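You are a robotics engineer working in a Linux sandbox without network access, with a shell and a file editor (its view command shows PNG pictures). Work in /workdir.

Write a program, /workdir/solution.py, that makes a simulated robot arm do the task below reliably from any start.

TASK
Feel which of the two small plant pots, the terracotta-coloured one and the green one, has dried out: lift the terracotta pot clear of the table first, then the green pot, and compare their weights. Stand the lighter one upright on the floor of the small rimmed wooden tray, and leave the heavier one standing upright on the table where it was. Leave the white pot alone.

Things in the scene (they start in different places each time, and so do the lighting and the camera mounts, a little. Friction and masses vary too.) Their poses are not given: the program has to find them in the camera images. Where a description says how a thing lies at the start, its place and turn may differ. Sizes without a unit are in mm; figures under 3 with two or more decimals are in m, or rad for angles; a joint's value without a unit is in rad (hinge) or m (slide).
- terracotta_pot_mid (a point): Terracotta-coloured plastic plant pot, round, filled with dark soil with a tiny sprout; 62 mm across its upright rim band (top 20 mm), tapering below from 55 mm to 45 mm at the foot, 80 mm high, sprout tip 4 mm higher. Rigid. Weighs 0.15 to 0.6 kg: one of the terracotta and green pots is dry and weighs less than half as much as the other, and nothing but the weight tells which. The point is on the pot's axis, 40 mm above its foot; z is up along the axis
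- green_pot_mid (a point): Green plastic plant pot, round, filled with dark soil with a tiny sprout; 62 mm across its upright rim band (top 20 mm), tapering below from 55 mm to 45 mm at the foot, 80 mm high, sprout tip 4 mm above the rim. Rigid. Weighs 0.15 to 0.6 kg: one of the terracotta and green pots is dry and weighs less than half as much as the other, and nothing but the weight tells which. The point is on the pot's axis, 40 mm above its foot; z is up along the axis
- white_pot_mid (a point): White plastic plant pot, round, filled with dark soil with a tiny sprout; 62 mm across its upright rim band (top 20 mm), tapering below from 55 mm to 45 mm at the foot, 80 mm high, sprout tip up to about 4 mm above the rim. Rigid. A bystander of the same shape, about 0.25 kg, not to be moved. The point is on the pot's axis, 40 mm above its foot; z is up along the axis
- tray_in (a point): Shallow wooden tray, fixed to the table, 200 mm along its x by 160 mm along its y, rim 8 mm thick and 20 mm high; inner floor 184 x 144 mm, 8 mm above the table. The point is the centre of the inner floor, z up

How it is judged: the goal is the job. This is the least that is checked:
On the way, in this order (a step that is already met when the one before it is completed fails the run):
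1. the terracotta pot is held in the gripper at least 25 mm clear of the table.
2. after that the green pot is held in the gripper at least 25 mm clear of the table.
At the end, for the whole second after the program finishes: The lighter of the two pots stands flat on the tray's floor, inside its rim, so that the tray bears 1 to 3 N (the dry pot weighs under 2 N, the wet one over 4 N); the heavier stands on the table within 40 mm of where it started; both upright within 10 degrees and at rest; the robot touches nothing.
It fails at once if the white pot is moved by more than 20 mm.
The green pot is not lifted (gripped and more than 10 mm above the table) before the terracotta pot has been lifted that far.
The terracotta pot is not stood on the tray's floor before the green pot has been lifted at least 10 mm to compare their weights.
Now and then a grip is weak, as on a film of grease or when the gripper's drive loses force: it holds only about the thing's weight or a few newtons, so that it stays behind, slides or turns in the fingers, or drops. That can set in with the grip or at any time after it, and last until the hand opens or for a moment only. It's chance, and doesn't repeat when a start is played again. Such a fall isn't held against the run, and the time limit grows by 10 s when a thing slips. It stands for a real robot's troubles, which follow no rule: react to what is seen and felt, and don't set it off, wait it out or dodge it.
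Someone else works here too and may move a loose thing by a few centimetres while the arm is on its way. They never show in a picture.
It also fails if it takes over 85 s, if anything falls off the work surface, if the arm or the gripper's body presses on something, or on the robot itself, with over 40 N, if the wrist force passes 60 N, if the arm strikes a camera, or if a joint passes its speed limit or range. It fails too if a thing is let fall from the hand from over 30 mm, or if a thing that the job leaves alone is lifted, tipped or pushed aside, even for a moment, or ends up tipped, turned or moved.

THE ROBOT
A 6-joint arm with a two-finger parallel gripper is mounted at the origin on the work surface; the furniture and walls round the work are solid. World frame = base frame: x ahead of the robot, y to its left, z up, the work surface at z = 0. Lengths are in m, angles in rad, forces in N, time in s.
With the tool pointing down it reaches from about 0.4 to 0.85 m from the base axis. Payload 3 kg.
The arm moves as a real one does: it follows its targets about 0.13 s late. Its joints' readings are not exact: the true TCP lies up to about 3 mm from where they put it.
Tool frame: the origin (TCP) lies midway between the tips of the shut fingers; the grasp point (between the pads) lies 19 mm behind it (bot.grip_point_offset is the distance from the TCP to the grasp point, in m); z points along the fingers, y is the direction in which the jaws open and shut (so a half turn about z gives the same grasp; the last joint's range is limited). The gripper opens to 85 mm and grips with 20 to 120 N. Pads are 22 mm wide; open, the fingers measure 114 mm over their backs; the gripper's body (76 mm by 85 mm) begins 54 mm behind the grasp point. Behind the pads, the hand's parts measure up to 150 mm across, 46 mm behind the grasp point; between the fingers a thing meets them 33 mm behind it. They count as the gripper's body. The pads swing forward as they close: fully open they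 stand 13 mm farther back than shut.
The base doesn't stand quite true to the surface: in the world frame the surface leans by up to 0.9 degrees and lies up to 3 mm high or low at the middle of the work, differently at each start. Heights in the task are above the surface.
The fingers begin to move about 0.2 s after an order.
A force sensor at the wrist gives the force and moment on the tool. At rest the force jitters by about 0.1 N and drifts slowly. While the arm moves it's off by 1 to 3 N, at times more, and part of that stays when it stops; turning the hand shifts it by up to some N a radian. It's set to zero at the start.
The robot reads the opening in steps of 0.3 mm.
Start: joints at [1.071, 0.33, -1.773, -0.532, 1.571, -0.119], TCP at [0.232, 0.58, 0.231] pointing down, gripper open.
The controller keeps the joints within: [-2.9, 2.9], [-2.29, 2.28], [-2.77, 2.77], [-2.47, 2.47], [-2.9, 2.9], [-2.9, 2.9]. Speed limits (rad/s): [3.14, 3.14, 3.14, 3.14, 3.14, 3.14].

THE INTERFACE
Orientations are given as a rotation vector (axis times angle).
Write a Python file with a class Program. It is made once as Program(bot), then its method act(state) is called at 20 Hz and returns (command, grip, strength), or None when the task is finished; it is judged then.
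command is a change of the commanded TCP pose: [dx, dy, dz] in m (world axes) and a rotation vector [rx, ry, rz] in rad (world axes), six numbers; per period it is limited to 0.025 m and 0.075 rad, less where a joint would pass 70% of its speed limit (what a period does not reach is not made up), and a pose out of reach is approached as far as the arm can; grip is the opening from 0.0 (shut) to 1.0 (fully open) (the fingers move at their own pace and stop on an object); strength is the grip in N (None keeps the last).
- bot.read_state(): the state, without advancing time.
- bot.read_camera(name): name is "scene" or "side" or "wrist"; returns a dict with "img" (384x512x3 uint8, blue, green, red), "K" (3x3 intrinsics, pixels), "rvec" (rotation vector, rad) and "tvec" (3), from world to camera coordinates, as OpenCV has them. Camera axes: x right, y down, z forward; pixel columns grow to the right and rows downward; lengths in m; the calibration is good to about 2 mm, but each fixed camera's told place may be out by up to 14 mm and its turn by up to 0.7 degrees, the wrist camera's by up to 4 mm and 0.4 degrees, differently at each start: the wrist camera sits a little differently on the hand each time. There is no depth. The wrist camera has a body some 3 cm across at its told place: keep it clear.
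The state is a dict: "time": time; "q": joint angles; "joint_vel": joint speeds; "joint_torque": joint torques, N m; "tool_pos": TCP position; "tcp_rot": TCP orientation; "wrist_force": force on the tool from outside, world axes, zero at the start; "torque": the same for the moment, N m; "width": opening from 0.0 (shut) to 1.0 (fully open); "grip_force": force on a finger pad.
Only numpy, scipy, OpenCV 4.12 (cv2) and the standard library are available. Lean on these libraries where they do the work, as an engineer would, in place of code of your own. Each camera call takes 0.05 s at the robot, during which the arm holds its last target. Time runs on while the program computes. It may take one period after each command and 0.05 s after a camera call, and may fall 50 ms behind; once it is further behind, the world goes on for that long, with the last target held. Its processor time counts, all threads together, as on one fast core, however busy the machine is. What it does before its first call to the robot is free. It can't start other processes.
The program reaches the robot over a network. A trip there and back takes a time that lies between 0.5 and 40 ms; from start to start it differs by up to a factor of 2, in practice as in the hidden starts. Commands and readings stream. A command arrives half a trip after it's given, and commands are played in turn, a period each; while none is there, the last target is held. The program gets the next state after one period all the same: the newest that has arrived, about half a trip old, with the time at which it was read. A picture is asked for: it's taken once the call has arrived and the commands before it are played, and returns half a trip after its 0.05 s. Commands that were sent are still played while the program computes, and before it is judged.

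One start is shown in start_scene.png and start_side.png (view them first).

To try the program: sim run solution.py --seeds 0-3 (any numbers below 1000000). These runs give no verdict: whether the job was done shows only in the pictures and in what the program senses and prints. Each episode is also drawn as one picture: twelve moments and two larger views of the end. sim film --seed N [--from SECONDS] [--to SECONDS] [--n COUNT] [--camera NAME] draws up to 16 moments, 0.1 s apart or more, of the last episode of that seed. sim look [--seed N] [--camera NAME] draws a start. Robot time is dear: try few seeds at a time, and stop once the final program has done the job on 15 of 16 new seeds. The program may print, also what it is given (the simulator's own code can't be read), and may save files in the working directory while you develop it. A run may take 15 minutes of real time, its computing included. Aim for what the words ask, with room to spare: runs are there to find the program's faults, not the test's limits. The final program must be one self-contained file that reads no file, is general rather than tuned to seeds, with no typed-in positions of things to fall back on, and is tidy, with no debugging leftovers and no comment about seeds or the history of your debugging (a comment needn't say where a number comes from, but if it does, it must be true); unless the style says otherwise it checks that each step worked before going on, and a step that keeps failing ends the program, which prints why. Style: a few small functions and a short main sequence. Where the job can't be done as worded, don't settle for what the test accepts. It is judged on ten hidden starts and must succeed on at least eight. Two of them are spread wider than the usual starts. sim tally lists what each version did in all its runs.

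View /workdir/start_scene.png

View /workdir/start_side.png

```bash
cd /workdir; ls -la; sim --help; sim run --help; sim look --help; nproc; python3 -c "import cv2,scipy;print(cv2.__version__,scipy.__version__)"
```

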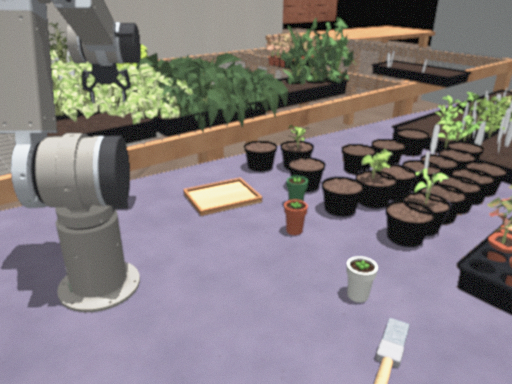

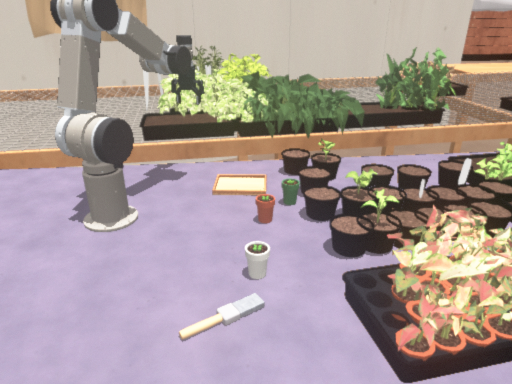

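```text
total 640
drwxr-xr-x  3 agent agent   4096 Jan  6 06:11 .
drwxr-xr-x 23 root  root    4096 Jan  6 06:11 ..
drwxr-xr-x  2 agent agent   4096 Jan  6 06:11 pics
-rw-r--r--  1 agent agent 333809 Jan  1  1970 start_scene.png
-rw-r--r--  1 agent agent 304344 Jan  1  1970 start_side.png
usage: sim [-h] {run,look,film,tally} ...

positional arguments:
  {run,look,film,tally}

options:
  -h, --help            show this help message and exit
usage: sim run [-h] [--seeds SEEDS] [--film] program

positional arguments:
  program

options:
  -h, --help     show this help message and exit
  --seeds SEEDS
  --film
usage: sim look [-h] [--seed SEED] [--camera CAMERA]

options:
  -h, --help       show this help message and exit
  --seed SEED
  --camera CAMERA
4
4.12.0 1.16.1
```

```bash
cd /workdir; for s in 0 1 2 3 4 5 6 7; do sim look --seed $s; done; sim look --seed 0 --camera wrist; ls pics
```

```text
picture: /workdir/pics/look_1.png
picture: /workdir/pics/look_2.png
picture: /workdir/pics/look_3.png
picture: /workdir/pics/look_4.png
picture: /workdir/pics/look_5.png
picture: /workdir/pics/look_6.png
picture: /workdir/pics/look_7.png
picture: /workdir/pics/look_8.png
picture: /workdir/pics/look_9.png
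look_1.png
look_2.png
look_3.png
look_4.png
look_5.png
look_6.png
look_7.png
look_8.png
look_9.png
```

```bash
cd /workdir; python3 -c "
import cv2,numpy as np
im=[cv2.imread(f'pics/look_{i}.png') for i in range(1,10)]
print([i.shape for i in im])
cv2.imwrite('m.png',np.vstack([np.hstack(im[i:i+3]) for i in (0,3,6)]))"
```

View /workdir/m.png

```text
[(384, 512, 3), (384, 512, 3), (384, 512, 3), (384, 512, 3), (384, 512, 3), (384, 512, 3), (384, 512, 3), (384, 512, 3), (384, 512, 3)]
```

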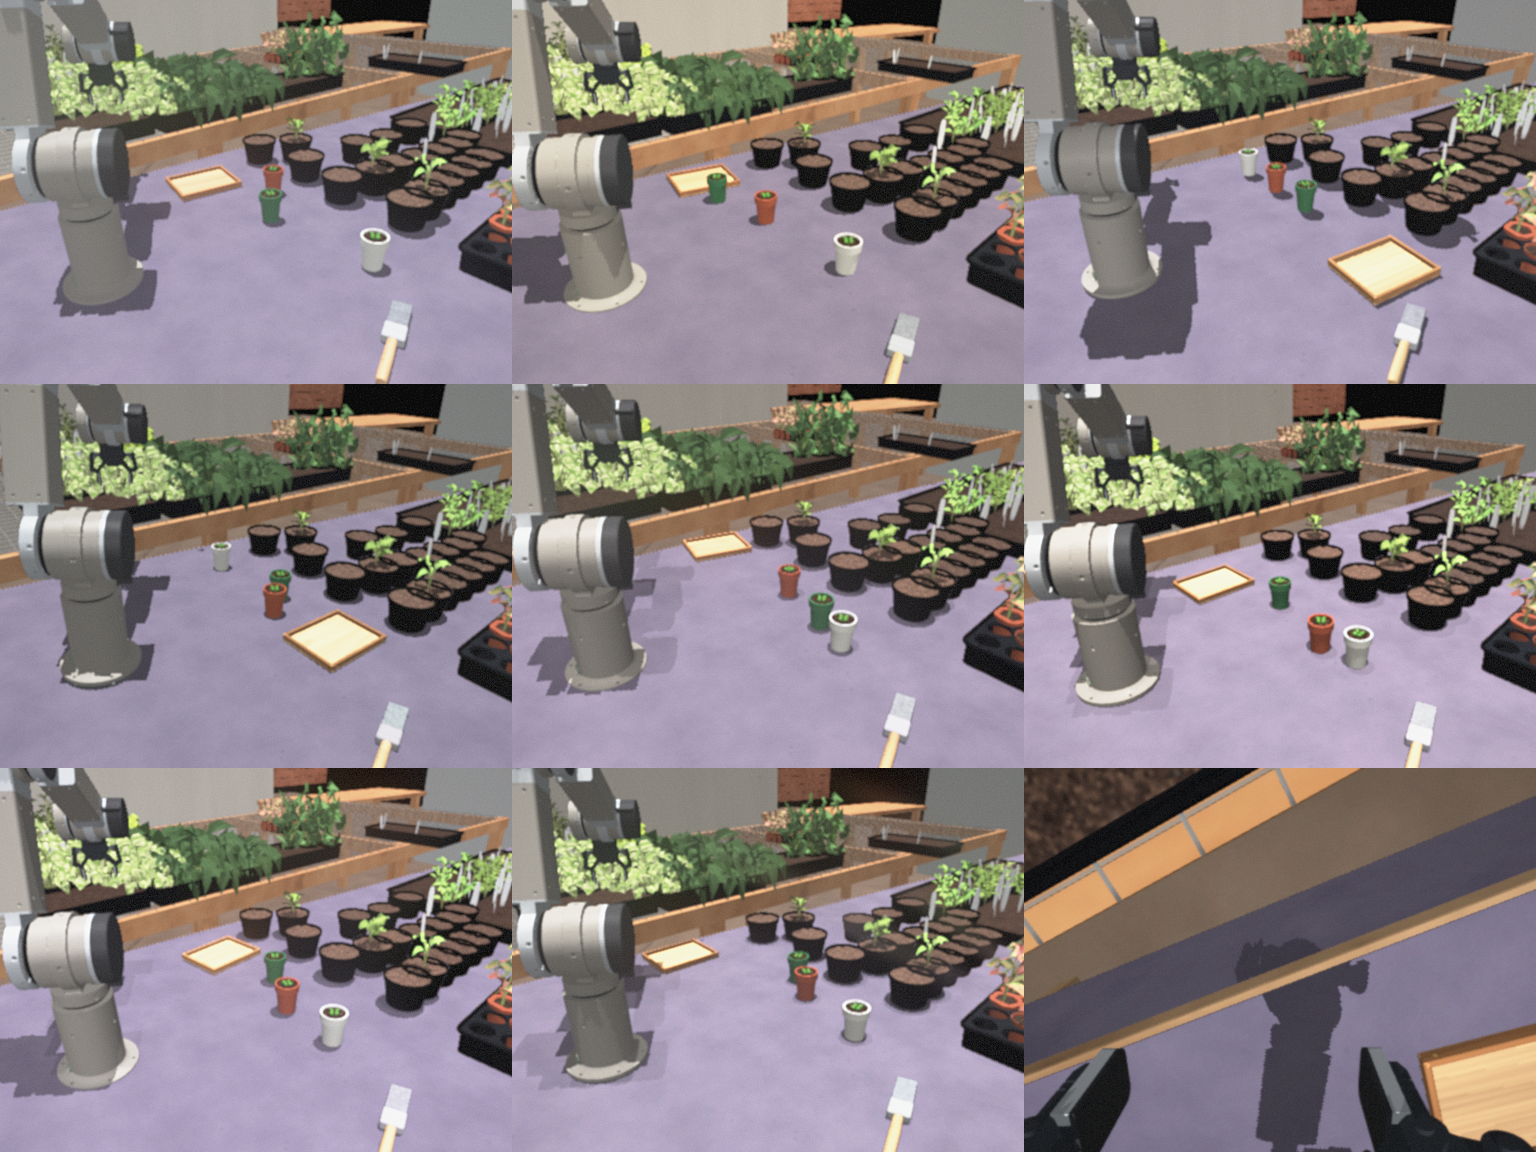

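```bash
cd /workdir; mkdir -p d; cat > probe.py <<'E'
import numpy as np, pickle, time, os
class Program:
    def __init__(s,bot):
        s.bot=bot
    def act(s,st):
        c={n:s.bot.read_camera(n) for n in ('scene','side','wrist')}
        k=len(os.listdir('/workdir/d'))
        pickle.dump((st,c),open(f'/workdir/d/p{k}.pkl','wb'))
        print(k,st,s.bot.grip_point_offset)
        for n in c: print(n,{a:b for a,b in c[n].items() if a!='img'})
        return None
E
sim run probe.py --seeds 0-1; ls d
```

```text
seed 0: ran (1.47 s)
  peaks (forces smoothed over 0.04 s; joint_speed as a share of its limit): {'wrist_N': 0.02, 'joint_speed': 0.0}
  printed:
    0 {'time': 0.0, 'q': array([ 1.07105227,  0.33038458, -1.77327745, -0.53167143,  1.57080019,
           -0.11900328]), 'joint_vel': array([ 6.55072602e-04, -2.71144954e-04, -8.57989686e-04, -2.46227440e-05,
           -7.79949638e-04,  6.26280139e-05]), 'joint_torque': array([-1.01590799e-01, -4.95807177e+01,  2.29404701e+01, -5.64332647e+00,
           -3.58818933e-03,  4.91048489e-03]), 'tool_pos': array([0.23215008, 0.58002856, 0.23073075]), 'tcp_rot': array([ 2.60120559e+00,  1.76065736e+00, -1.66988475e-03]), 'wrist_force': array([0., 0., 0.]), 'torque': array([-3.48337114e-05, -4.90121448e-04,  2.96479561e-04]), 'grip_force': 0.0, 'width': 1.0008196721311475} 0.0187
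    scene {'K': array([[426.74257739,   0.        , 255.77319599],
           [  0.        , 426.74257739, 195.13963399],
           [  0.        ,   0.        ,   1.        ]]), 'rvec': array([ 1.93912039, -0.64326756,  0.34707133]), 'tvec': array([-0.33939638,  0.1994348 ,  0.96163313])}
    side {'K': array([[386.12569647,   0.        , 250.66333968],
           [  0.        , 386.12569647, 195.69796598],
           [  0.        ,   0.        ,   1.        ]]), 'rvec': array([ 1.98086827, -0.0950913 ,  0.02259284]), 'tvec': array([-0.44001352,  0.10105096,  1.26775606])}
    wrist {'K': array([[402.54343767,   0.        , 258.6923948 ],
           [  0.        , 402.54343767, 192.62040555],
           [  0.        ,   0.        ,   1.        ]]), 'rvec': array([-2.76262653,  0.53185622,  0.09025011]), 'tvec': array([-0.01528306,  0.54821962,  0.58521653])}
seed 1: ran (1.47 s)
  peaks (forces smoothed over 0.04 s; joint_speed as a share of its limit): {'wrist_N': 0.02, 'joint_speed': 0.0}
  printed:
    1 {'time': 0.0, 'q': array([ 1.07119554,  0.33038506, -1.77328217, -0.53167231,  1.57080206,
           -0.11899927]), 'joint_vel': array([-0.00010364,  0.00016359, -0.00110313, -0.00029741,  0.00121757,
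            0.00080483]), 'joint_torque': array([-4.53917982e-01, -4.91435039e+01,  2.31003157e+01, -5.65587129e+00,
            4.08713673e-03,  1.14733684e-02]), 'tool_pos': array([0.23206581, 0.58006058, 0.23072828]), 'tcp_rot': array([ 2.60108267e+00,  1.76083825e+00, -1.67719487e-03]), 'wrist_force': array([0., 0., 0.]), 'torque': array([0.00568079, 0.00378697, 0.00214058]), 'grip_force': 0.0, 'width': 1.0008196721311475} 0.0187
    scene {'K': array([[426.74257739,   0.        , 255.77319599],
           [  0.        , 426.74257739, 195.13963399],
           [  0.        ,   0.        ,   1.        ]]), 'rvec': array([ 1.96115443, -0.62619763,  0.36668274]), 'tvec': array([-0.35764027,  0.20111227,  0.9324019 ])}
    side {'K': array([[386.12569647,   0.        , 250.66333968],
           [  0.        , 386.12569647, 195.69796598],
           [  0.        ,   0.        ,   1.        ]]), 'rvec': array([ 2.02876333, -0.08091187,  0.01418003]), 'tvec': array([-0.44972841,  0.07228877,  1.2809858 ])}
    wrist {'K': array([[402.54343767,   0.        , 258.6923948 ],
           [  0.        , 402.54343767, 192.62040555],
           [  0.        ,   0.        ,   1.        ]]), 'rvec': array([-2.76265937,  0.53165974,  0.09021928]), 'tvec': array([-0.01528506,  0.54821727,  0.5852189 ])}
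2 run
p0.pkl
p1.pkl
```

```bash
cd /workdir; cat > a.py <<'E'
import pickle,numpy as np,cv2
from scipy.spatial.transform import Rotation as R
np.set_printoptions(precision=4,suppress=True)
st,c=pickle.load(open('d/p0.pkl','rb'))
for n in c:
    Rc=R.from_rotvec(c[n]['rvec']).as_matrix(); C=-Rc.T@c[n]['tvec']; print(n,C)
Rt=R.from_rotvec(st['tcp_rot']).as_matrix(); print(Rt)
print(Rt.T@(C-st['tool_pos'])); print(Rt.T@Rc.T)
out=[]
for n in ('scene','side'):
    xs=np.arange(1.1,-0.1,-0.0015); ys=np.arange(0.8,-0.7,-0.0015)
    X,Y=np.meshgrid(xs,ys,indexing='ij'); P=np.stack([X,Y,0*X+.0],-1).reshape(-1,3)
    uv=cv2.projectPoints(P,c[n]['rvec'],c[n]['tvec'],c[n]['K'],None)[0].reshape(*X.shape,2).astype('f4')
    o=cv2.remap(c[n]['img'],uv,None,cv2.INTER_LINEAR)
    for x in np.arange(0,1.1,.1):
        r=int((1.1-x)/.0015); cv2.line(o,(0,r),(2000,r),(255,255,255)); cv2.putText(o,f'{x:.1f}',(0,r),0,.5,(0,255,255))
    for y in np.arange(-.7,.8,.1):
        r=int((.8-y)/.0015); cv2.line(o,(r,0),(r,2000),(255,255,255)); cv2.putText(o,f'{y:.1f}',(r,12),0,.5,(0,255,255))
    out.append(o)
cv2.imwrite('m.png',np.hstack(out))
E
python3 a.py
```

View /workdir/m.png

```text
scene [-0.1515 -0.8434  0.5877]
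side [ 0.3683 -1.153   0.5882]
wrist [0.2779 0.6529 0.3739]
[[ 0.3716  0.9284 -0.0006]
 [ 0.9284 -0.3716 -0.001 ]
 [-0.0012 -0.0001 -1.    ]]
[ 0.0845  0.0153 -0.1433]
[[ 0.0003 -0.9455 -0.3257]
 [ 1.      0.0004 -0.0004]
 [ 0.0005 -0.3257  0.9455]]
```

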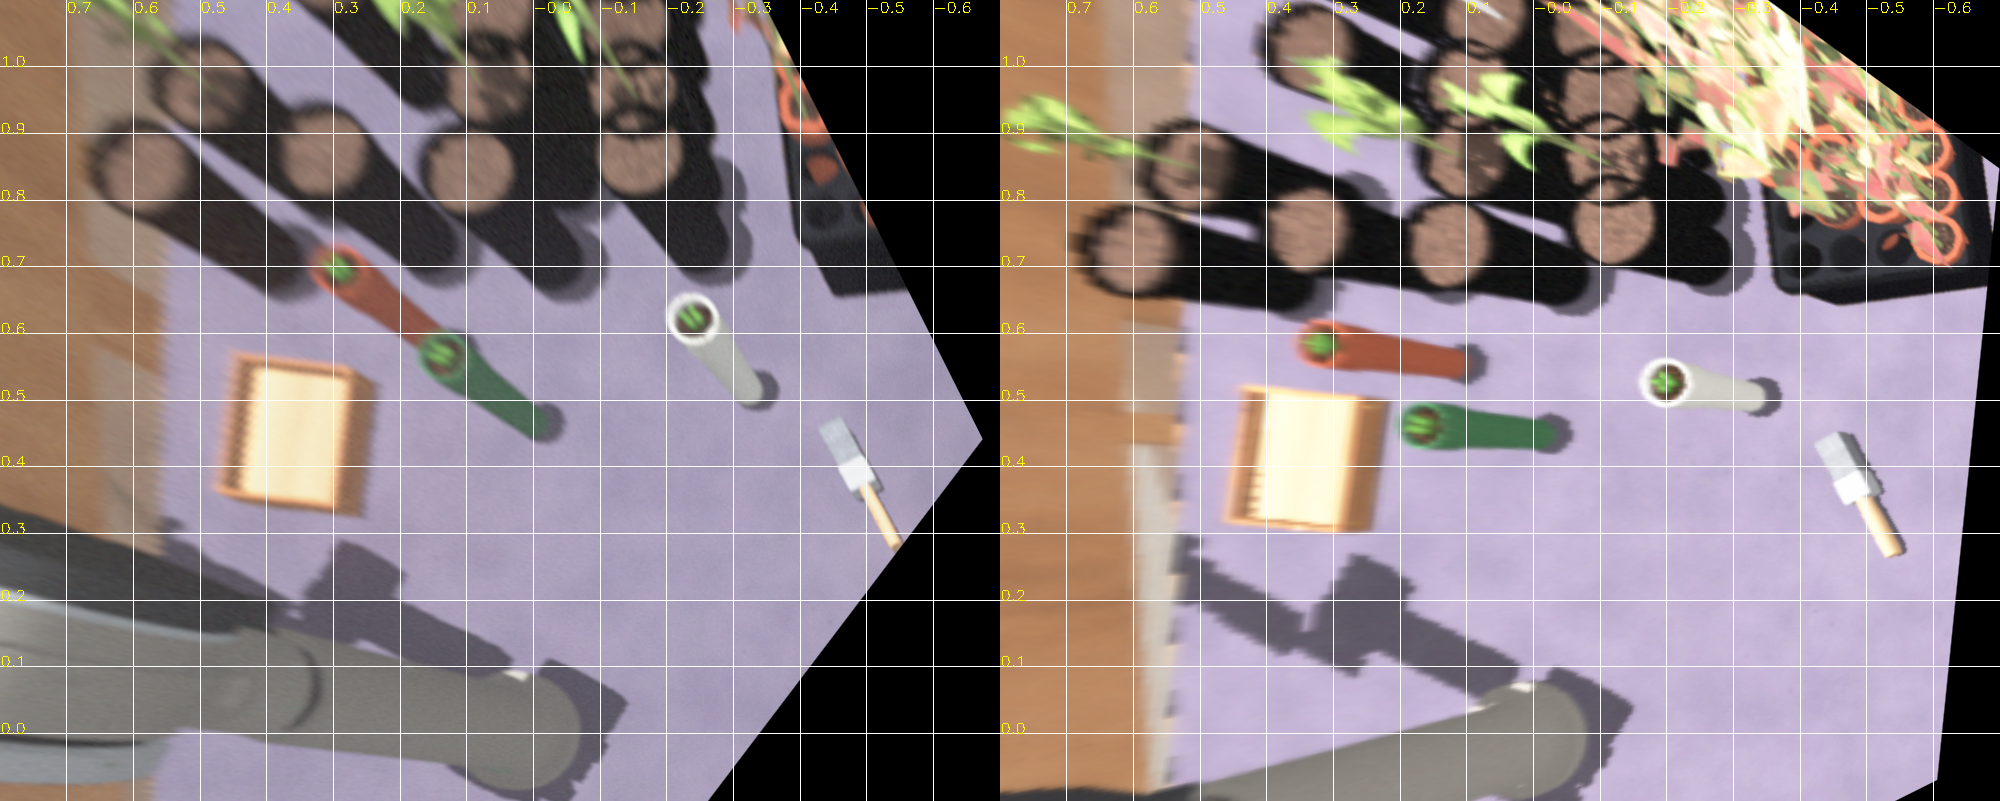

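```bash
cd /workdir; cat > probe.py <<'E'
import numpy as np, pickle, time, os
from scipy.spatial.transform import Rotation as R
def down(yaw,tilt=0): return R.from_euler('z',yaw)*R.from_euler('y',-tilt)*R.from_euler('x',np.pi)
class Program:
    def __init__(s,bot):
        s.bot=bot; s.g=s.main(); s.log=[]
    def act(s,st):
        s.st=st; s.log.append(st)
        return next(s.g,None)
    def move(s,p,r,v=.45):
        d=p-s.p; w=(r*s.r.inv()).as_rotvec()
        n=int(np.ceil(20*max(1.57*np.linalg.norm(d)/v,1.57*np.linalg.norm(w)/1.3,.3)))
        for f in np.diff(.5-.5*np.cos(np.linspace(0,np.pi,n+1))):
            yield np.r_[d*f,w*f],1.,None
        s.p,s.r=p,r
        for i in range(6): yield np.zeros(6),1.,None
    def main(s):
        s.p=s.st['tool_pos'];s.r=R.from_rotvec(s.st['tcp_rot'])
        out=[]
        for az in (.65,0,-.55):
            yield from s.move(np.array([.55*np.cos(az),.55*np.sin(az),.38]),down(az,.25))
            out.append((s.st,s.bot.read_camera('wrist')))
            print(s.st['time'],s.st['tool_pos']-s.p,s.st['q'].round(2),s.st['wrist_force'])
        k=len(os.listdir('/workdir/d'))
        pickle.dump((out,s.log),open(f'/workdir/d/s{k}.pkl','wb'))
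E
sim run probe.py --seeds 2-5; ls d; python3 -c "
import pickle,cv2,numpy as np
cv2.imwrite('m.png',np.vstack([np.hstack([c['img'] for s,c in pickle.load(open(f'd/s{k}.pkl','rb'))[0]]) for k in range(2,6)]))"
```

View /workdir/m.png

```text
seed 2: ran (5.95 s)
  peaks (forces smoothed over 0.04 s; joint_speed as a share of its limit): {'wrist_N': 1.42, 'joint_speed': 0.27}
  printed:
    1.5417 [-0.00026806  0.00023818 -0.00034812] [ 0.5  -0.1  -1.97 -0.55  1.61 -0.14] [-0.23773307 -0.50364774 -0.30475306]
    3.1583 [-0.00066539  0.0009598   0.00077917] [-0.15 -0.11 -1.97 -0.54  1.61 -0.15] [-0.69462453 -0.72680594  0.11555968]
    4.575 [-0.00016127  0.00057583  0.00033954] [-0.7  -0.11 -1.97 -0.54  1.61 -0.15] [-1.01712314  0.13236344  0.32866056]
seed 3: ran (5.95 s)
  peaks (forces smoothed over 0.04 s; joint_speed as a share of its limit): {'wrist_N': 1.41, 'joint_speed': 0.27}
  printed:
    1.55 [-0.00032191  0.00032303 -0.00016047] [ 0.5  -0.1  -1.97 -0.55  1.61 -0.14] [ 0.29885242 -0.82054411 -0.16621032]
    3.1667 [-0.00075243  0.00100524  0.00076636] [-0.15 -0.11 -1.97 -0.54  1.61 -0.15] [ 0.16562769 -0.8510293  -0.25994125]
    4.5833 [-0.00026443  0.00062637  0.00034195] [-0.7  -0.11 -1.97 -0.54  1.61 -0.15] [-0.33100072 -1.14125023  0.21662189]
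seed 4: ran (5.95 s)
  peaks (forces smoothed over 0.04 s; joint_speed as a share of its limit): {'wrist_N': 1.42, 'joint_speed': 0.27}
  printed:
    1.55 [-0.0001647   0.00019884 -0.00030629] [ 0.5  -0.1  -1.97 -0.55  1.61 -0.14] [-0.32256204  0.77820567 -0.34004663]
    3.1667 [-0.00054475  0.00091993  0.00076307] [-0.15 -0.11 -1.97 -0.54  1.61 -0.15] [ 0.01795495  1.82414904 -0.04702875]
    4.5833 [-0.00010381  0.00049488  0.00033495] [-0.7  -0.11 -1.97 -0.54  1.61 -0.15] [ 0.63028402  2.86711235 -0.54899972]
seed 5: ran (5.94 s)
  peaks (forces smoothed over 0.04 s; joint_speed as a share of its limit): {'wrist_N': 1.41, 'joint_speed': 0.27}
  printed:
    1.55 [-0.00014144  0.00024534 -0.00015693] [ 0.5  -0.1  -1.97 -0.55  1.61 -0.14] [ 0.29639015 -0.57837758  0.23328589]
    3.1667 [-0.00058105  0.00093334  0.00076225] [-0.15 -0.11 -1.97 -0.54  1.61 -0.15] [ 0.84107227 -0.66371989  0.2196936 ]
    4.5833 [-0.00013063  0.00051328  0.00033563] [-0.7  -0.11 -1.97 -0.54  1.61 -0.15] [ 1.44705799 -0.84017323  0.41100962]
seed 2 drawn, picture: /workdir/pics/film_6_2.png
seed 3 drawn, picture: /workdir/pics/film_6_3.png
seed 4 drawn, picture: /workdir/pics/film_6_4.png
seed 5 drawn, picture: /workdir/pics/film_6_5.png
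4 run
p0.pkl
p1.pkl
s2.pkl
s3.pkl
s4.pkl
s5.pkl
```

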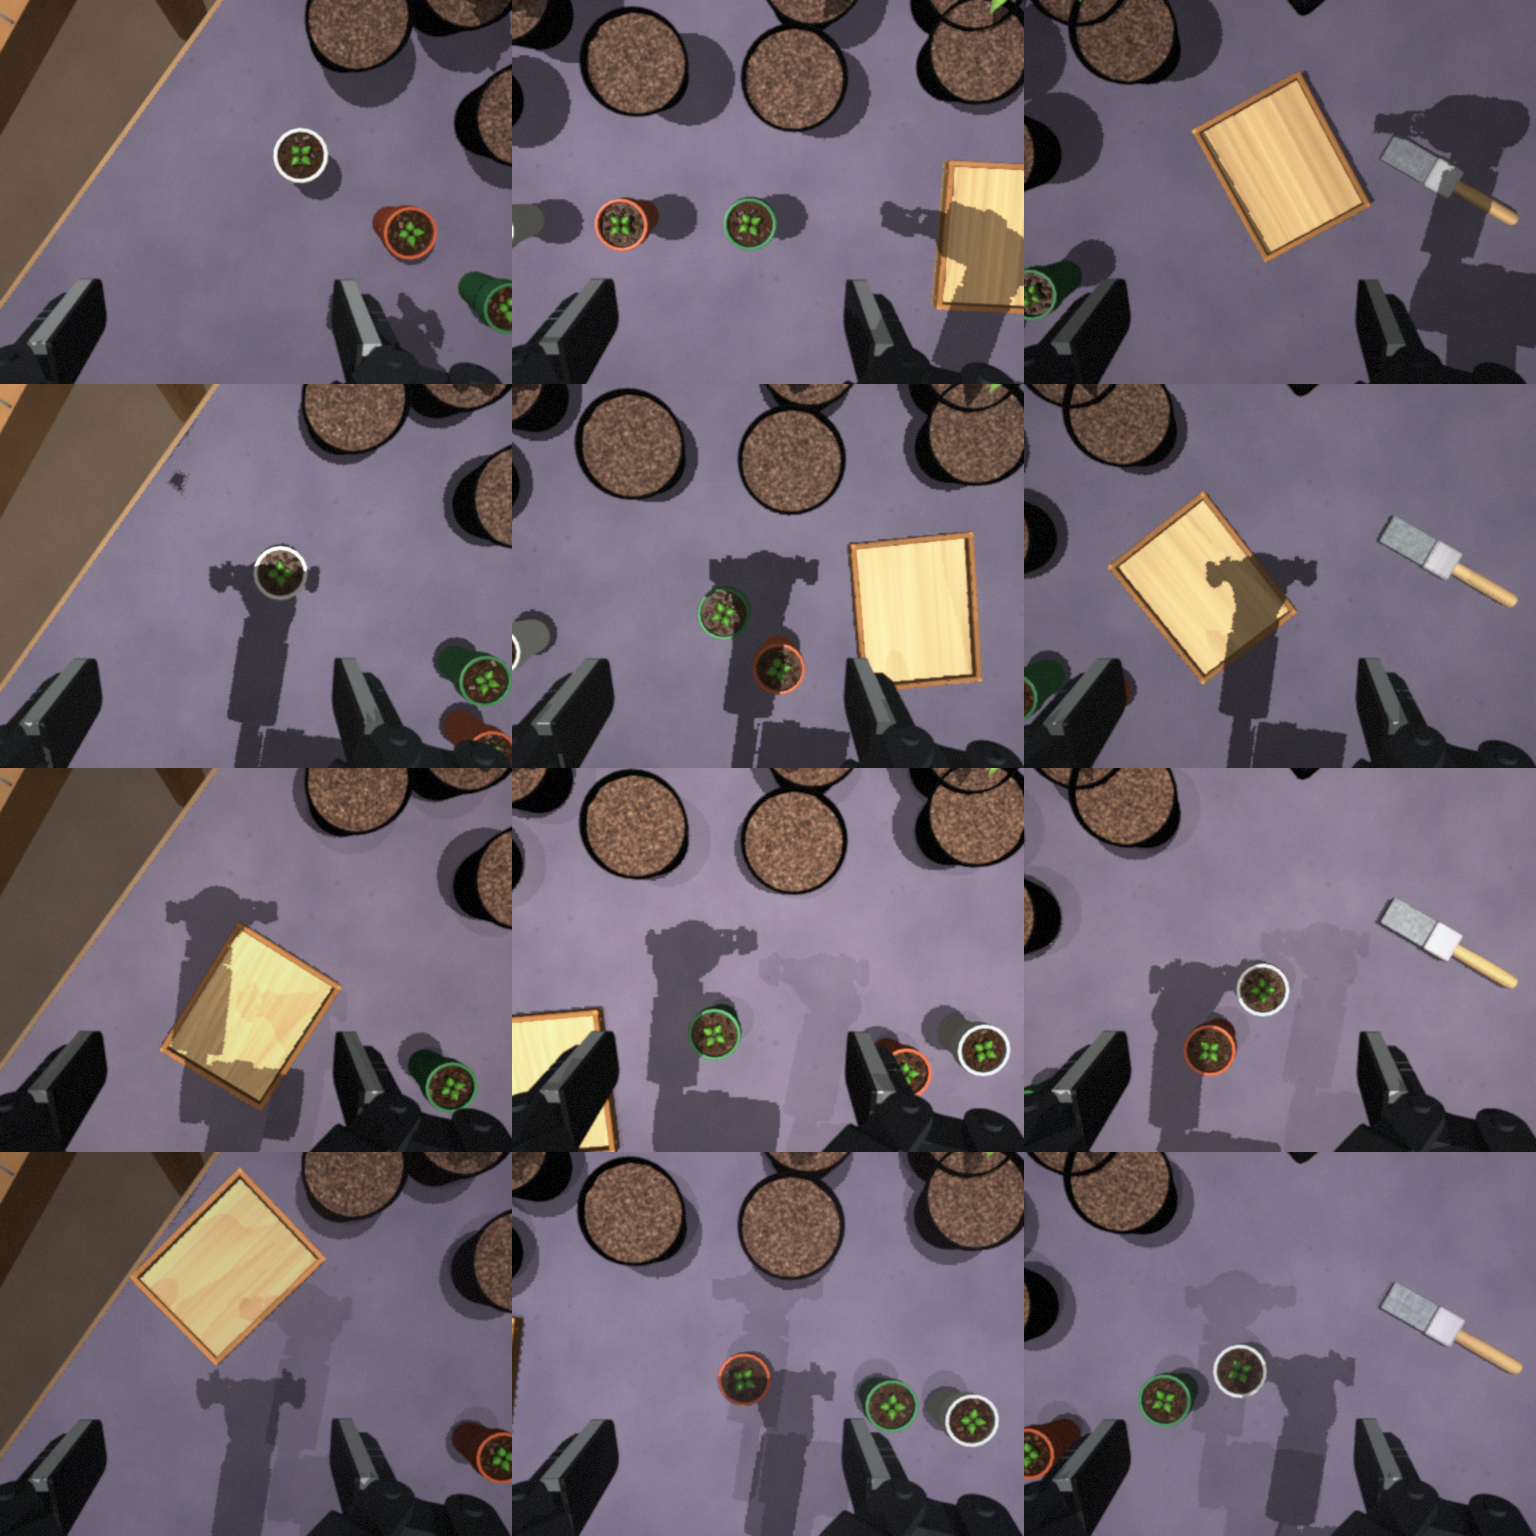

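```bash
cd /workdir; cat > a.py <<'E'
import pickle,numpy as np,cv2
ims=[c['img'] for k in range(2,6) for s,c in pickle.load(open(f'd/s{k}.pkl','rb'))[0]]
def ring(i,u,v,r0,r1):
    h=cv2.cvtColor(ims[i],cv2.COLOR_BGR2HSV); Y,X=np.mgrid[:384,:512]; r=np.hypot(X-u,Y-v)
    a=h[(r>=r0)&(r<=r1)].astype(int); a[:,0]=(a[:,0]+10)%180-10
    return np.percentile(a,[5,50,95],axis=0).T.astype(int).tolist()
for n,i,u,v in [('w',0,300.5,155),('t',0,410,233),('t',1,109,224),('g',1,237.5,224),('w',3,280,188),('g',4,210.5,229),('t',4,267,284),('t',10,232,227),('g',10,379,254)]:
    print(n,'rim',ring(i,u,v,23.5,25),'soil',ring(i,u,v,15,20),'leaf',ring(i,u,v,4,7))
print('tray',ring(2,255,165,0,50),ring(6,215,240,0,15),ring(9,230,110,0,50),'rim',ring(2,222,102,0,2),ring(9,180,77,0,2))
print('table',ring(0,200,250,0,50),ring(2,440,130,0,15),ring(7,230,200,0,50),ring(10,100,200,0,50),ring(4,250,200,0,15))
print('bigsoil',ring(1,120,60,0,40),'finger',ring(1,75,340,0,15),ring(1,355,310,0,5))
cr=[cv2.resize(ims[i][v-40:v+40,u-40:u+40],None,fx=5,fy=5,interpolation=cv2.INTER_CUBIC) for i,u,v in [(0,410,233),(3,280,188),(4,210,229),(4,267,284)]]
cv2.imwrite('m.png',np.hstack(cr))
E
python3 a.py
```

View /workdir/m.png

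```text
w rim [[23, 30, 40], [2, 9, 18], [151, 225, 245]] soil [[9, 12, 14], [89, 121, 148], [52, 64, 90]] leaf [[42, 48, 49], [141, 158, 168], [68, 126, 171]]
t rim [[7, 7, 8], [166, 175, 180], [152, 189, 205]] soil [[8, 11, 14], [97, 135, 159], [49, 56, 79]] leaf [[43, 48, 49], [149, 159, 166], [75, 133, 166]]
t rim [[7, 8, 9], [131, 148, 159], [181, 229, 241]] soil [[10, 12, 14], [69, 87, 137], [62, 91, 116]] leaf [[41, 48, 49], [130, 156, 167], [66, 115, 197]]
g rim [[64, 66, 67], [93, 105, 114], [122, 153, 171]] soil [[9, 12, 14], [82, 110, 139], [61, 75, 100]] leaf [[40, 48, 49], [138, 157, 165], [72, 131, 183]]
w rim [[23, 30, 40], [1, 12, 19], [93, 121, 253]] soil [[5, 12, 19], [59, 94, 148], [27, 40, 135]] leaf [[40, 48, 50], [127, 149, 166], [49, 71, 173]]
g rim [[55, 65, 67], [83, 93, 111], [48, 70, 182]] soil [[8, 12, 16], [63, 83, 138], [32, 88, 120]] leaf [[36, 48, 49], [103, 148, 161], [84, 132, 200]]
t rim [[6, 8, 9], [137, 156, 172], [85, 99, 232]] soil [[5, 12, 19], [73, 102, 151], [26, 41, 105]] leaf [[39, 48, 49], [130, 152, 171], [47, 70, 134]]
t rim [[5, 7, 8], [142, 154, 163], [106, 152, 225]] soil [[-5, 7, 11], [54, 78, 113], [40, 55, 86]] leaf [[39, 48, 50], [85, 131, 150], [54, 81, 154]]
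g rim [[65, 66, 67], [98, 105, 112], [118, 152, 163]] soil [[7, 10, 12], [82, 98, 120], [59, 76, 93]] leaf [[40, 49, 50], [118, 148, 158], [80, 131, 184]]
tray [[17, 18, 20], [104, 110, 116], [213, 232, 241]] [[16, 17, 19], [107, 114, 117], [147, 157, 178]] [[17, 20, 24], [89, 98, 109], [208, 211, 214]] rim [[13, 14, 14], [135, 151, 153], [162, 171, 173]] [[13, 13, 14], [136, 148, 152], [176, 195, 200]]
table [[131, 134, 137], [36, 41, 45], [127, 131, 137]] [[126, 133, 141], [28, 42, 55], [53, 56, 60]] [[134, 140, 143], [31, 36, 41], [89, 161, 171]] [[132, 134, 136], [39, 42, 46], [148, 153, 158]] [[125, 135, 143], [25, 35, 46], [58, 62, 65]]
bigsoil [[9, 10, 12], [87, 93, 99], [94, 116, 142]] finger [[0, 100, 160], [13, 57, 150], [10, 18, 23]] [[70, 100, 120], [2, 7, 13], [66, 112, 116]]
```

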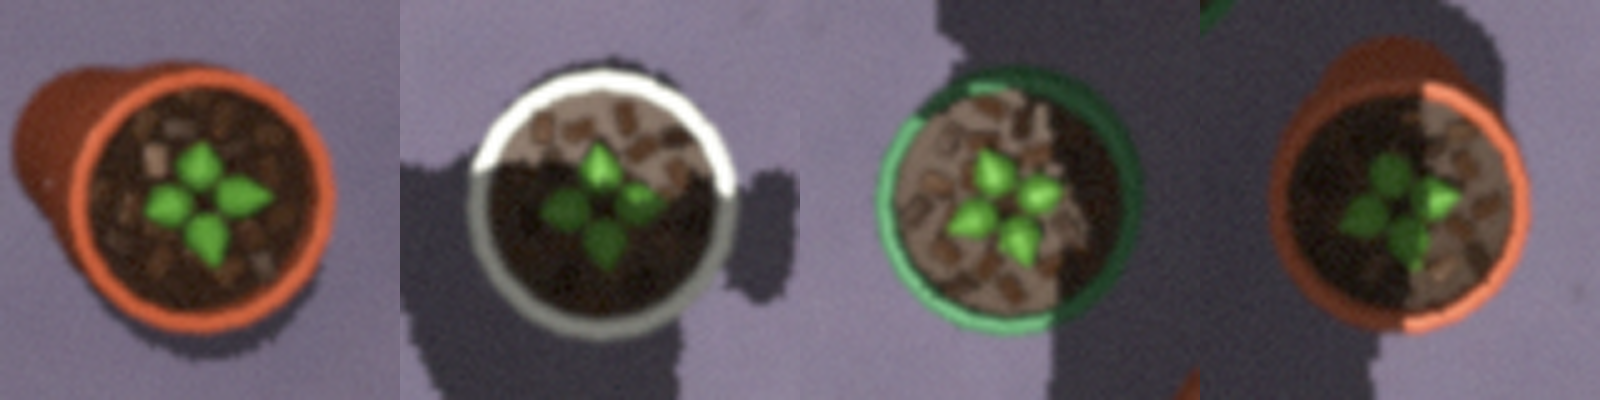

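```bash
cd /workdir; cat > solution.py <<'E'
"""Weigh the terracotta and the green pot, and stand the lighter one on the tray.

Everything is found with the wrist camera. Motions are generators that yield one command a period.
"""
import cv2
import numpy as np
from scipy.optimize import least_squares
from scipy.spatial.transform import Rotation

PERIOD = 0.05
POT_HEIGHT, POT_RADIUS, RIM_WALL = 0.080, 0.031, 0.0035
TRAY_SIZE, TRAY_RIM, TRAY_FLOOR = (0.160, 0.200), 0.020, 0.008
GRIP_DEPTH = 0.034          # TCP below the rim: the pads cover the whole rim band
GRIP_FORCE = 50.0
FULL_OPENING = 0.085
LIFT = 0.050                # clears the tray's rim, yet a pot that slips does not fall far
HOVER = 0.170               # TCP height at which the empty hand travels
ATTEMPTS = 4

# Colours as OpenCV HSV bounds.
RIM_COLOURS = {"terracotta": ((0, 110, 40), (11, 255, 255)),
               "green": ((57, 55, 25), (85, 255, 255)),
               "white": ((0, 0, 60), (180, 45, 255))}
LEAF = ((35, 100, 30), (56, 255, 255))
WOOD = ((12, 45, 45), (34, 255, 255))
TABLE = ((112, 12, 30), (165, 110, 255))

# Top-down maps cover the arm's reach; rows run along y, columns along x.
MAP_ORIGIN, MAP_CELL, MAP_SIZE = np.array([0.05, -0.75]), 0.002, (400, 750)


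class Setback(Exception):
    """A step did not work."""


# ---------------------------------------------------------------- seeing

class View:
    """A wrist camera picture and its calibration."""

    def __init__(self, shot):
        self.img = shot["img"]
        self.hsv = cv2.cvtColor(self.img, cv2.COLOR_BGR2HSV)
        rot, tvec = cv2.Rodrigues(np.asarray(shot["rvec"]))[0], np.ravel(shot["tvec"])
        self.eye = -rot.T @ tvec
        self.projection = shot["K"] @ np.c_[rot, tvec]

    def homography(self, z):
        """From (x, y) on the level plane at height z to pixels."""
        return self.projection @ [[1, 0, 0], [0, 1, 0], [0, 0, z], [0, 0, 1]]

    def top_down(self, colour, z):
        """Map of where the colour is seen, taking everything to lie at height z."""
        to_world = [[MAP_CELL, 0, MAP_ORIGIN[0]], [0, MAP_CELL, MAP_ORIGIN[1]], [0, 0, 1]]
        return cv2.warpPerspective(cv2.inRange(self.hsv, *colour), self.homography(z) @ to_world,
                                   MAP_SIZE, flags=cv2.INTER_LINEAR | cv2.WARP_INVERSE_MAP)

    def rings(self, centre, spokes, radii):
        """Colours on level circles round a point (spokes x radii), and which spokes are in view."""
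        points = centre[:2] + spokes[:, None] * radii[:, None]
        pixels = cv2.perspectiveTransform(points, self.homography(centre[2])).astype(np.float32)
        seen = ((pixels >= 0) & (pixels <= np.array(self.img.shape[1::-1]) - 1)).all(axis=(1, 2))
        return cv2.remap(self.img, pixels, None, cv2.INTER_LINEAR), seen


def directions(angles):
    return np.stack([np.cos(angles), np.sin(angles)], axis=-1)


def fit_rim(view, guess):
    """Fit a pot's rim near the guessed centre; its apparent size gives the depth.

    Returns (name, centre), or None if no level rim of the right size is there.
    """
    spokes = directions(np.linspace(0, 2 * np.pi, 72, endpoint=False))
    step, middle = 0.00025, POT_RADIUS - RIM_WALL / 2
    half_wall = round(RIM_WALL / 2 / step)
    centre = guess
    for reach in (0.008, 0.003):
        radii = middle + np.arange(-reach - RIM_WALL / 2, reach + RIM_WALL / 2, step)
        colours, seen = view.rings(centre, spokes, radii)
        if seen.mean() < 0.6:
            return None
        slope = np.gradient(cv2.GaussianBlur(np.log(colours + np.float32(10)), (7, 1), 0), axis=1)
        inner, outer = slope.mean(axis=2), np.abs(slope).mean(axis=2)
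        edges = inner[:, :-2 * half_wall] + outer[:, 2 * half_wall:]
        found = radii[edges.argmax(axis=1) + half_wall][seen, None] * spokes[seen]
        fit = least_squares(lambda c: np.linalg.norm(found - c[:2], axis=1) - c[2],
                            [0, 0, np.median(np.linalg.norm(found, axis=1))],
                            loss="soft_l1", f_scale=0.0002, max_nfev=15)
        centre = view.eye + (centre + [*fit.x[:2], 0] - view.eye) * middle / fit.x[2]
    colours, seen = view.rings(centre, spokes, np.array([middle]))
    hsv = cv2.cvtColor(colours, cv2.COLOR_BGR2HSV)
    share = {name: (cv2.inRange(hsv, *bounds)[seen] > 0).sum() / len(spokes)
             for name, bounds in RIM_COLOURS.items()}
    name = max(share, key=share.get)
    round_enough = np.mean(np.abs(fit.fun) < 0.0008) > 0.6
    return (name, centre) if share[name] > 0.5 and round_enough else None


def find_pots(view, rim_height=POT_HEIGHT):
    """Rim centres of the upright pots in the view, by name. The sprouts show where to look."""
    leaves = cv2.GaussianBlur(view.top_down(LEAF, rim_height), (0, 0), 0.009 / MAP_CELL)
    _, _, stats, centres = cv2.connectedComponentsWithStats((leaves > 45).astype(np.uint8))
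    sprouts = centres[stats[:, cv2.CC_STAT_AREA] * MAP_CELL ** 2 < np.pi * POT_RADIUS ** 2]
    fits = (fit_rim(view, np.r_[MAP_ORIGIN + MAP_CELL * c, rim_height]) for c in sprouts)
    return dict(fit for fit in fits if fit and abs(fit[1][2] - rim_height) < 0.04)


def find_tray(views):
    """Centre (x, y) of the wooden rectangle that has the tray's size."""
    wood = np.max([view.top_down(WOOD, TRAY_RIM) for view in views], axis=0)
    wood = cv2.morphologyEx((wood > 127).astype(np.uint8), cv2.MORPH_OPEN,
                            cv2.getStructuringElement(cv2.MORPH_ELLIPSE, (35, 35)))
    for outline in cv2.findContours(wood, cv2.RETR_EXTERNAL, cv2.CHAIN_APPROX_SIMPLE)[0]:
        centre, size, _ = cv2.minAreaRect(outline)
        if np.abs(np.sort(size) * MAP_CELL - TRAY_SIZE).max() < 0.03:
            return MAP_ORIGIN + MAP_CELL * np.array(centre)
    return None


def map_clutter(views, pots):
    """Map of the distance to anything at pot height, the small pots excepted."""
    free = np.max([view.top_down(colour, POT_HEIGHT) for view in views for colour in (TABLE, WOOD)], axis=0)
    for rim in pots.values():
        cell = np.rint((rim[:2] - MAP_ORIGIN) / MAP_CELL).astype(int)
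        cv2.circle(free, cell.tolist(), round(1.6 * POT_RADIUS / MAP_CELL), 255, -1)
    free = cv2.medianBlur((free > 127).astype(np.uint8), 7)
    return cv2.distanceTransform(free, cv2.DIST_L2, 5) * MAP_CELL


class Scene:
    """Where things were last seen."""

    def __init__(self, views):
        self.pots = {}
        sightings = [(np.linalg.norm((rim - view.eye)[:2]), name, rim)
                     for view in views for name, rim in find_pots(view).items()]
        for _, name, rim in sorted(sightings, key=lambda s: s[0]):
            self.pots.setdefault(name, rim)
        self.tray = find_tray(views)
        self.clutter = map_clutter(views, self.pots)

    def clearance(self, points, name):
        """Distance from (x, y) points to the nearest thing other than the named pot."""
        cells = np.clip(np.rint((points - MAP_ORIGIN) / MAP_CELL).astype(int), 0, np.array(MAP_SIZE) - 1)
        gaps = [np.linalg.norm(points - rim[:2], axis=-1) - POT_RADIUS
                for other, rim in self.pots.items() if other != name]
        return np.min([self.clutter[cells[..., 1], cells[..., 0]], *gaps], axis=0)

    def grip_yaw(self, name):
        """The hand's turn that leaves the open fingers room, otherwise facing away from the base."""
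        rim = self.pots[name]
        turns = np.radians(np.arange(-90, 91, 10))
        jaws = directions(bearing(rim) + turns + np.pi / 2)
        backs = rim[:2] + jaws[:, None] * np.array([-0.06, 0.06])[:, None]
        room = np.minimum(self.clearance(backs, name).min(axis=1), 0.055)
        return bearing(rim) + turns[np.argmax(room - 0.005 * np.abs(turns))]

    def route(self, name, start, goal):
        """A smooth (x, y) path that keeps a carried pot off the rest, and the gap it leaves."""
        t = np.linspace(0, 1, 60)[:, None]
        side = directions(bearing(goal - start) + np.pi / 2)
        bends = np.linspace(-0.3, 0.3, 21)
        first, second = (b.reshape(-1, 1, 1) for b in np.meshgrid(bends, bends))
        paths = start + t * (goal - start) + 3 * t * (1 - t) * ((1 - t) * first + t * second) * side
        gaps = self.clearance(paths, name) - POT_RADIUS
        steps = np.linalg.norm(np.gradient(paths, axis=1), axis=2)
        cramped = np.maximum(0.045 - gaps, 0) + np.maximum(0.38 - np.linalg.norm(paths, axis=2), 0)
        best = np.argmin((steps * (1 + (cramped / 0.008) ** 2)).sum(axis=1))
        return paths[best], gaps[best].min()


# ---------------------------------------------------------------- moving

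def bearing(point):
    return np.arctan2(point[1], point[0])


def pointing_down(yaw, tilt=0.0):
    return Rotation.from_euler("ZYX", [yaw, -tilt, np.pi])


class Arm:
    """Keeps the commanded pose, and watches the grip while a pot is held."""

    def __init__(self, bot):
        self.bot = bot
        self.state = bot.read_state()
        self.pos = np.array(self.state["tool_pos"])
        self.rot = Rotation.from_rotvec(self.state["tcp_rot"])
        self.opening = 1.0
        self.holding = False

    def step(self, pos, rot):
        command = np.r_[pos - self.pos, (rot * self.rot.inv()).as_rotvec()]
        self.pos, self.rot = pos, rot
        yield command, self.opening, GRIP_FORCE
        if self.holding and not self.pot_between_pads():
            self.holding = False
            raise Setback("the pot slipped out of the hand")

    def pot_between_pads(self):
        return abs(self.state["width"] * FULL_OPENING - 2 * POT_RADIUS) < 0.009

    def wait(self, seconds):
        """Hold still. Returns the mean upward force on the tool."""
        forces = []
        for _ in range(round(seconds / PERIOD)):
            yield from self.step(self.pos, self.rot)
            forces.append(self.state["wrist_force"][2])
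        return np.mean(forces)

    def follow(self, points, rot=None, speed=0.4):
        """Ease along a polyline from the present position, turning to rot on the way."""
        points, start = np.vstack([self.pos, points]), self.rot
        turn = np.zeros(3) if rot is None else (rot * start.inv()).as_rotvec()
        along = np.r_[0, np.cumsum(np.linalg.norm(np.diff(points, axis=0), axis=1) + 1e-9)]
        seconds = max(np.pi / 2 * max(along[-1] / speed, np.linalg.norm(turn) / 1.3), np.sqrt(along[-1] * 2.5))
        for share in (1 - np.cos(np.linspace(0, np.pi, int(seconds / PERIOD) + 2)[1:])) / 2:
            pos = np.array([np.interp(share * along[-1], along, axis) for axis in points.T])
            yield from self.step(pos, Rotation.from_rotvec(share * turn) * start)

    def go_to_height(self, z, speed=0.3):
        yield from self.follow(np.r_[self.pos[:2], z], speed=speed)

    def feel_down(self, z, speed, limit):
        """Sink towards height z. Returns True if something pushed back by limit N on the way."""
        free = self.state["wrist_force"][2]
        while self.pos[2] > z:
            yield from self.step(self.pos - [0, 0, min(speed * PERIOD, self.pos[2] - z + 1e-9)], self.rot)
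            if self.state["wrist_force"][2] - free > limit:
                yield from self.step(np.r_[self.pos[:2], self.state["tool_pos"][2]], self.rot)
                return True
        return False

    def set_fingers(self, opening):
        """Order an opening and wait until the fingers have stopped."""
        self.opening, self.holding = opening, False
        yield from self.wait(0.4)
        for _ in range(15):
            before = self.state["width"]
            yield from self.wait(0.1)
            if abs(self.state["width"] - before) < 0.005:
                return

    def look(self):
        yield from self.wait(0.25)
        return View(self.bot.read_camera("wrist"))


# ---------------------------------------------------------------- the job

def survey(arm):
    """Sweep the wrist camera over the table and find the pots and the tray."""
    views = []
    yield from arm.go_to_height(max(arm.pos[2], HOVER))
    for angle in np.linspace(0.8, -0.8, 5) * np.sign(arm.pos[1]):
        yield from arm.follow(np.r_[0.52 * directions(angle), 0.38], pointing_down(angle, 0.22), speed=0.5)
        views.append((yield from arm.look()))
    scene = Scene(views)
    missing = [name for name in RIM_COLOURS if name not in scene.pots] + ["tray"] * (scene.tray is None)
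    if missing:
        raise Setback(f"not found: {', '.join(missing)}")
    return scene


def locate(arm, scene, name):
    """Look for a standing pot from where the hand is, and once more from higher up if need be."""
    for height in (None, 0.28):
        if height:
            yield from arm.go_to_height(height)
        seen = find_pots((yield from arm.look()))
        scene.pots.update({other: rim for other, rim in seen.items() if other != "white"})
        if name in seen:
            return seen[name]
    raise Setback(f"the {name} pot is not seen standing where it was")


def line_up(arm, scene, name):
    """Bring the open hand just above the pot, following it if it has been moved."""
    yield from arm.follow(np.r_[scene.pots[name][:2], HOVER], pointing_down(scene.grip_yaw(name)))
    for _ in range(6):
        rim = yield from locate(arm, scene, name)
        above = rim + [0, 0, 0.015]
        error = np.linalg.norm(above - arm.pos)
        if error < 0.006:
            return rim
        yield from arm.follow(above, pointing_down(scene.grip_yaw(name)), speed=0.25)
    raise Setback(f"could not line up with the {name} pot")


def pick_up(arm, scene, name):
    """Grip the pot by its rim band and lift it. Returns the TCP position of the grip."""
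    rim = yield from line_up(arm, scene, name)
    yield from arm.follow(np.r_[rim[:2], arm.pos[2]])
    if (yield from arm.feel_down(rim[2] - GRIP_DEPTH, speed=0.06, limit=6.0)):
        raise Setback("the fingers met something on the way down")
    yield from arm.set_fingers(0.0)
    if not arm.pot_between_pads():
        raise Setback(f"the fingers did not close on the {name} pot")
    arm.holding = True
    gripped_at = arm.pos
    yield from arm.go_to_height(gripped_at[2] + LIFT, speed=0.1)
    return gripped_at


def sag(arm, name):
    """How far the held pot has slid down in the fingers, as the camera sees it."""
    view = yield from arm.look()
    expected = arm.pos[2] + GRIP_DEPTH
    rim = find_pots(view, expected).get(name)
    if rim is None:
        raise Setback(f"the {name} pot does not sit straight in the hand")
    return expected - rim[2]


def set_down(arm, touch_height):
    """Lower the held pot until it is borne, expected with the TCP at touch_height, and let go."""
    yield from arm.feel_down(touch_height - 0.008, speed=0.02, limit=3.0)
    yield from arm.set_fingers(1.0)


def weigh(arm, scene, name):
    """Lift the pot, put it back, and return its weight: the same lift with an empty hand is the tare."""
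    gripped_at = yield from pick_up(arm, scene, name)
    slid = yield from sag(arm, name)
    loaded = yield from arm.wait(0.5)
    print("sag", slid)
    yield from set_down(arm, gripped_at[2] + slid)
    yield from arm.go_to_height(gripped_at[2] + LIFT, speed=0.1)
    yield from locate(arm, scene, name)
    empty = yield from arm.wait(0.5)
    print(f"the {name} pot weighs {empty - loaded:.2f} N")
    yield from arm.go_to_height(HOVER)
    return empty - loaded


def put_on_tray(arm, scene, name):
    gripped_at = yield from pick_up(arm, scene, name)
    print("sag", (yield from sag(arm, name)))
    path, gap = scene.route(name, arm.pos[:2], scene.tray)
    print("gap", gap)
    yield from arm.follow(np.c_[path, np.full(len(path), arm.pos[2])], pointing_down(bearing(scene.tray)), speed=0.2)
    slid = yield from sag(arm, name)
    print("sag", slid)
    yield from set_down(arm, gripped_at[2] + slid + TRAY_FLOOR)
    yield from arm.go_to_height(HOVER)
    print((yield from locate(arm, scene, name)), scene.tray)


def job(arm):
    scene = yield from survey(arm)
    print(scene.pots, scene.tray)
    weights = {}
    for name in ("terracotta", "green"):
        weights[name] = yield from weigh(arm, scene, name)
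    yield from put_on_tray(arm, scene, min(weights, key=weights.get))


class Program:
    def __init__(self, bot):
        self.arm = Arm(bot)
        self.commands = job(self.arm)

    def act(self, state):
        self.arm.state = state
        try:
            return next(self.commands, None)
        except Setback as reason:
            print(f"Stopped: {reason}")
            return None
E
cat > tail.py <<'E'


# ---- development logging
import pickle, os, time as _t
_P = Program
class _Bot:
    def __init__(s, b, shots): s.b, s.shots = b, shots
    def read_state(s): return s.b.read_state()
    def read_camera(s, n):
        c = s.b.read_camera(n); s.shots.append((s.prog.arm.state, c)); return c
class Program(_P):
    def __init__(s, bot):
        s.shots, s.log = [], []
        b = _Bot(bot, s.shots); b.prog = s
        super().__init__(b)
    def act(s, st):
        try: out = super().act(st)
        except Exception:
            import traceback; print(traceback.format_exc()); out = None
        s.log.append((st, s.arm.pos.copy(), s.arm.opening, s.arm.holding))
        if out is None:
            k = len(os.listdir('/workdir/d')); print('log', k)
            pickle.dump((s.shots, s.log), open(f'/workdir/d/r{k}.pkl', 'wb'))
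        return out
E
cat > a.py <<'E'
import pickle,numpy as np,cv2,time
from solution import *
np.set_printoptions(precision=4,suppress=True)
for k in range(2,6):
    V=[View(c) for s,c in pickle.load(open(f'd/s{k}.pkl','rb'))[0]]
    for v in V: print(k,find_pots(v))
    t=time.time(); s=Scene(V); print(s.tray,time.time()-t)
E
python3 a.py
```

```text
2 {'terracotta': array([0.5235, 0.1541, 0.0681]), 'white': array([0.518 , 0.313 , 0.0593])}
2 {'green': array([0.5195, 0.0119, 0.064 ]), 'terracotta': array([0.519 , 0.1644, 0.0672])}
2 {}
[ 0.4935 -0.3138] 0.06272149085998535
3 {'green': array([0.5175, 0.0351, 0.0705]), 'white': array([0.4724, 0.3088, 0.0628])}
3 {'terracotta': array([ 0.4446, -0.024 ,  0.0607]), 'green': array([0.5128, 0.0432, 0.0677])}
3 {}
[ 0.5052 -0.2037] 0.058876991271972656
4 {'green': array([0.4718, 0.0482, 0.067 ])}
4 {'white': array([ 0.445 , -0.2788,  0.0477]), 'green': array([0.4701, 0.0535, 0.0711])}
4 {'white': array([ 0.4501, -0.2649,  0.0615]), 'terracotta': array([ 0.4216, -0.1723,  0.0663])}
[0.3841 0.2834] 0.0630195140838623
5 {}
5 {'white': array([ 0.4665, -0.2558,  0.0633]), 'green': array([ 0.4856, -0.156 ,  0.0725]), 'terracotta': array([0.5163, 0.0184, 0.0685])}
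5 {'white': array([ 0.4675, -0.2438,  0.0652]), 'green': array([ 0.4844, -0.1501,  0.0705])}
[0.504  0.4146] 0.0589900016784668
```

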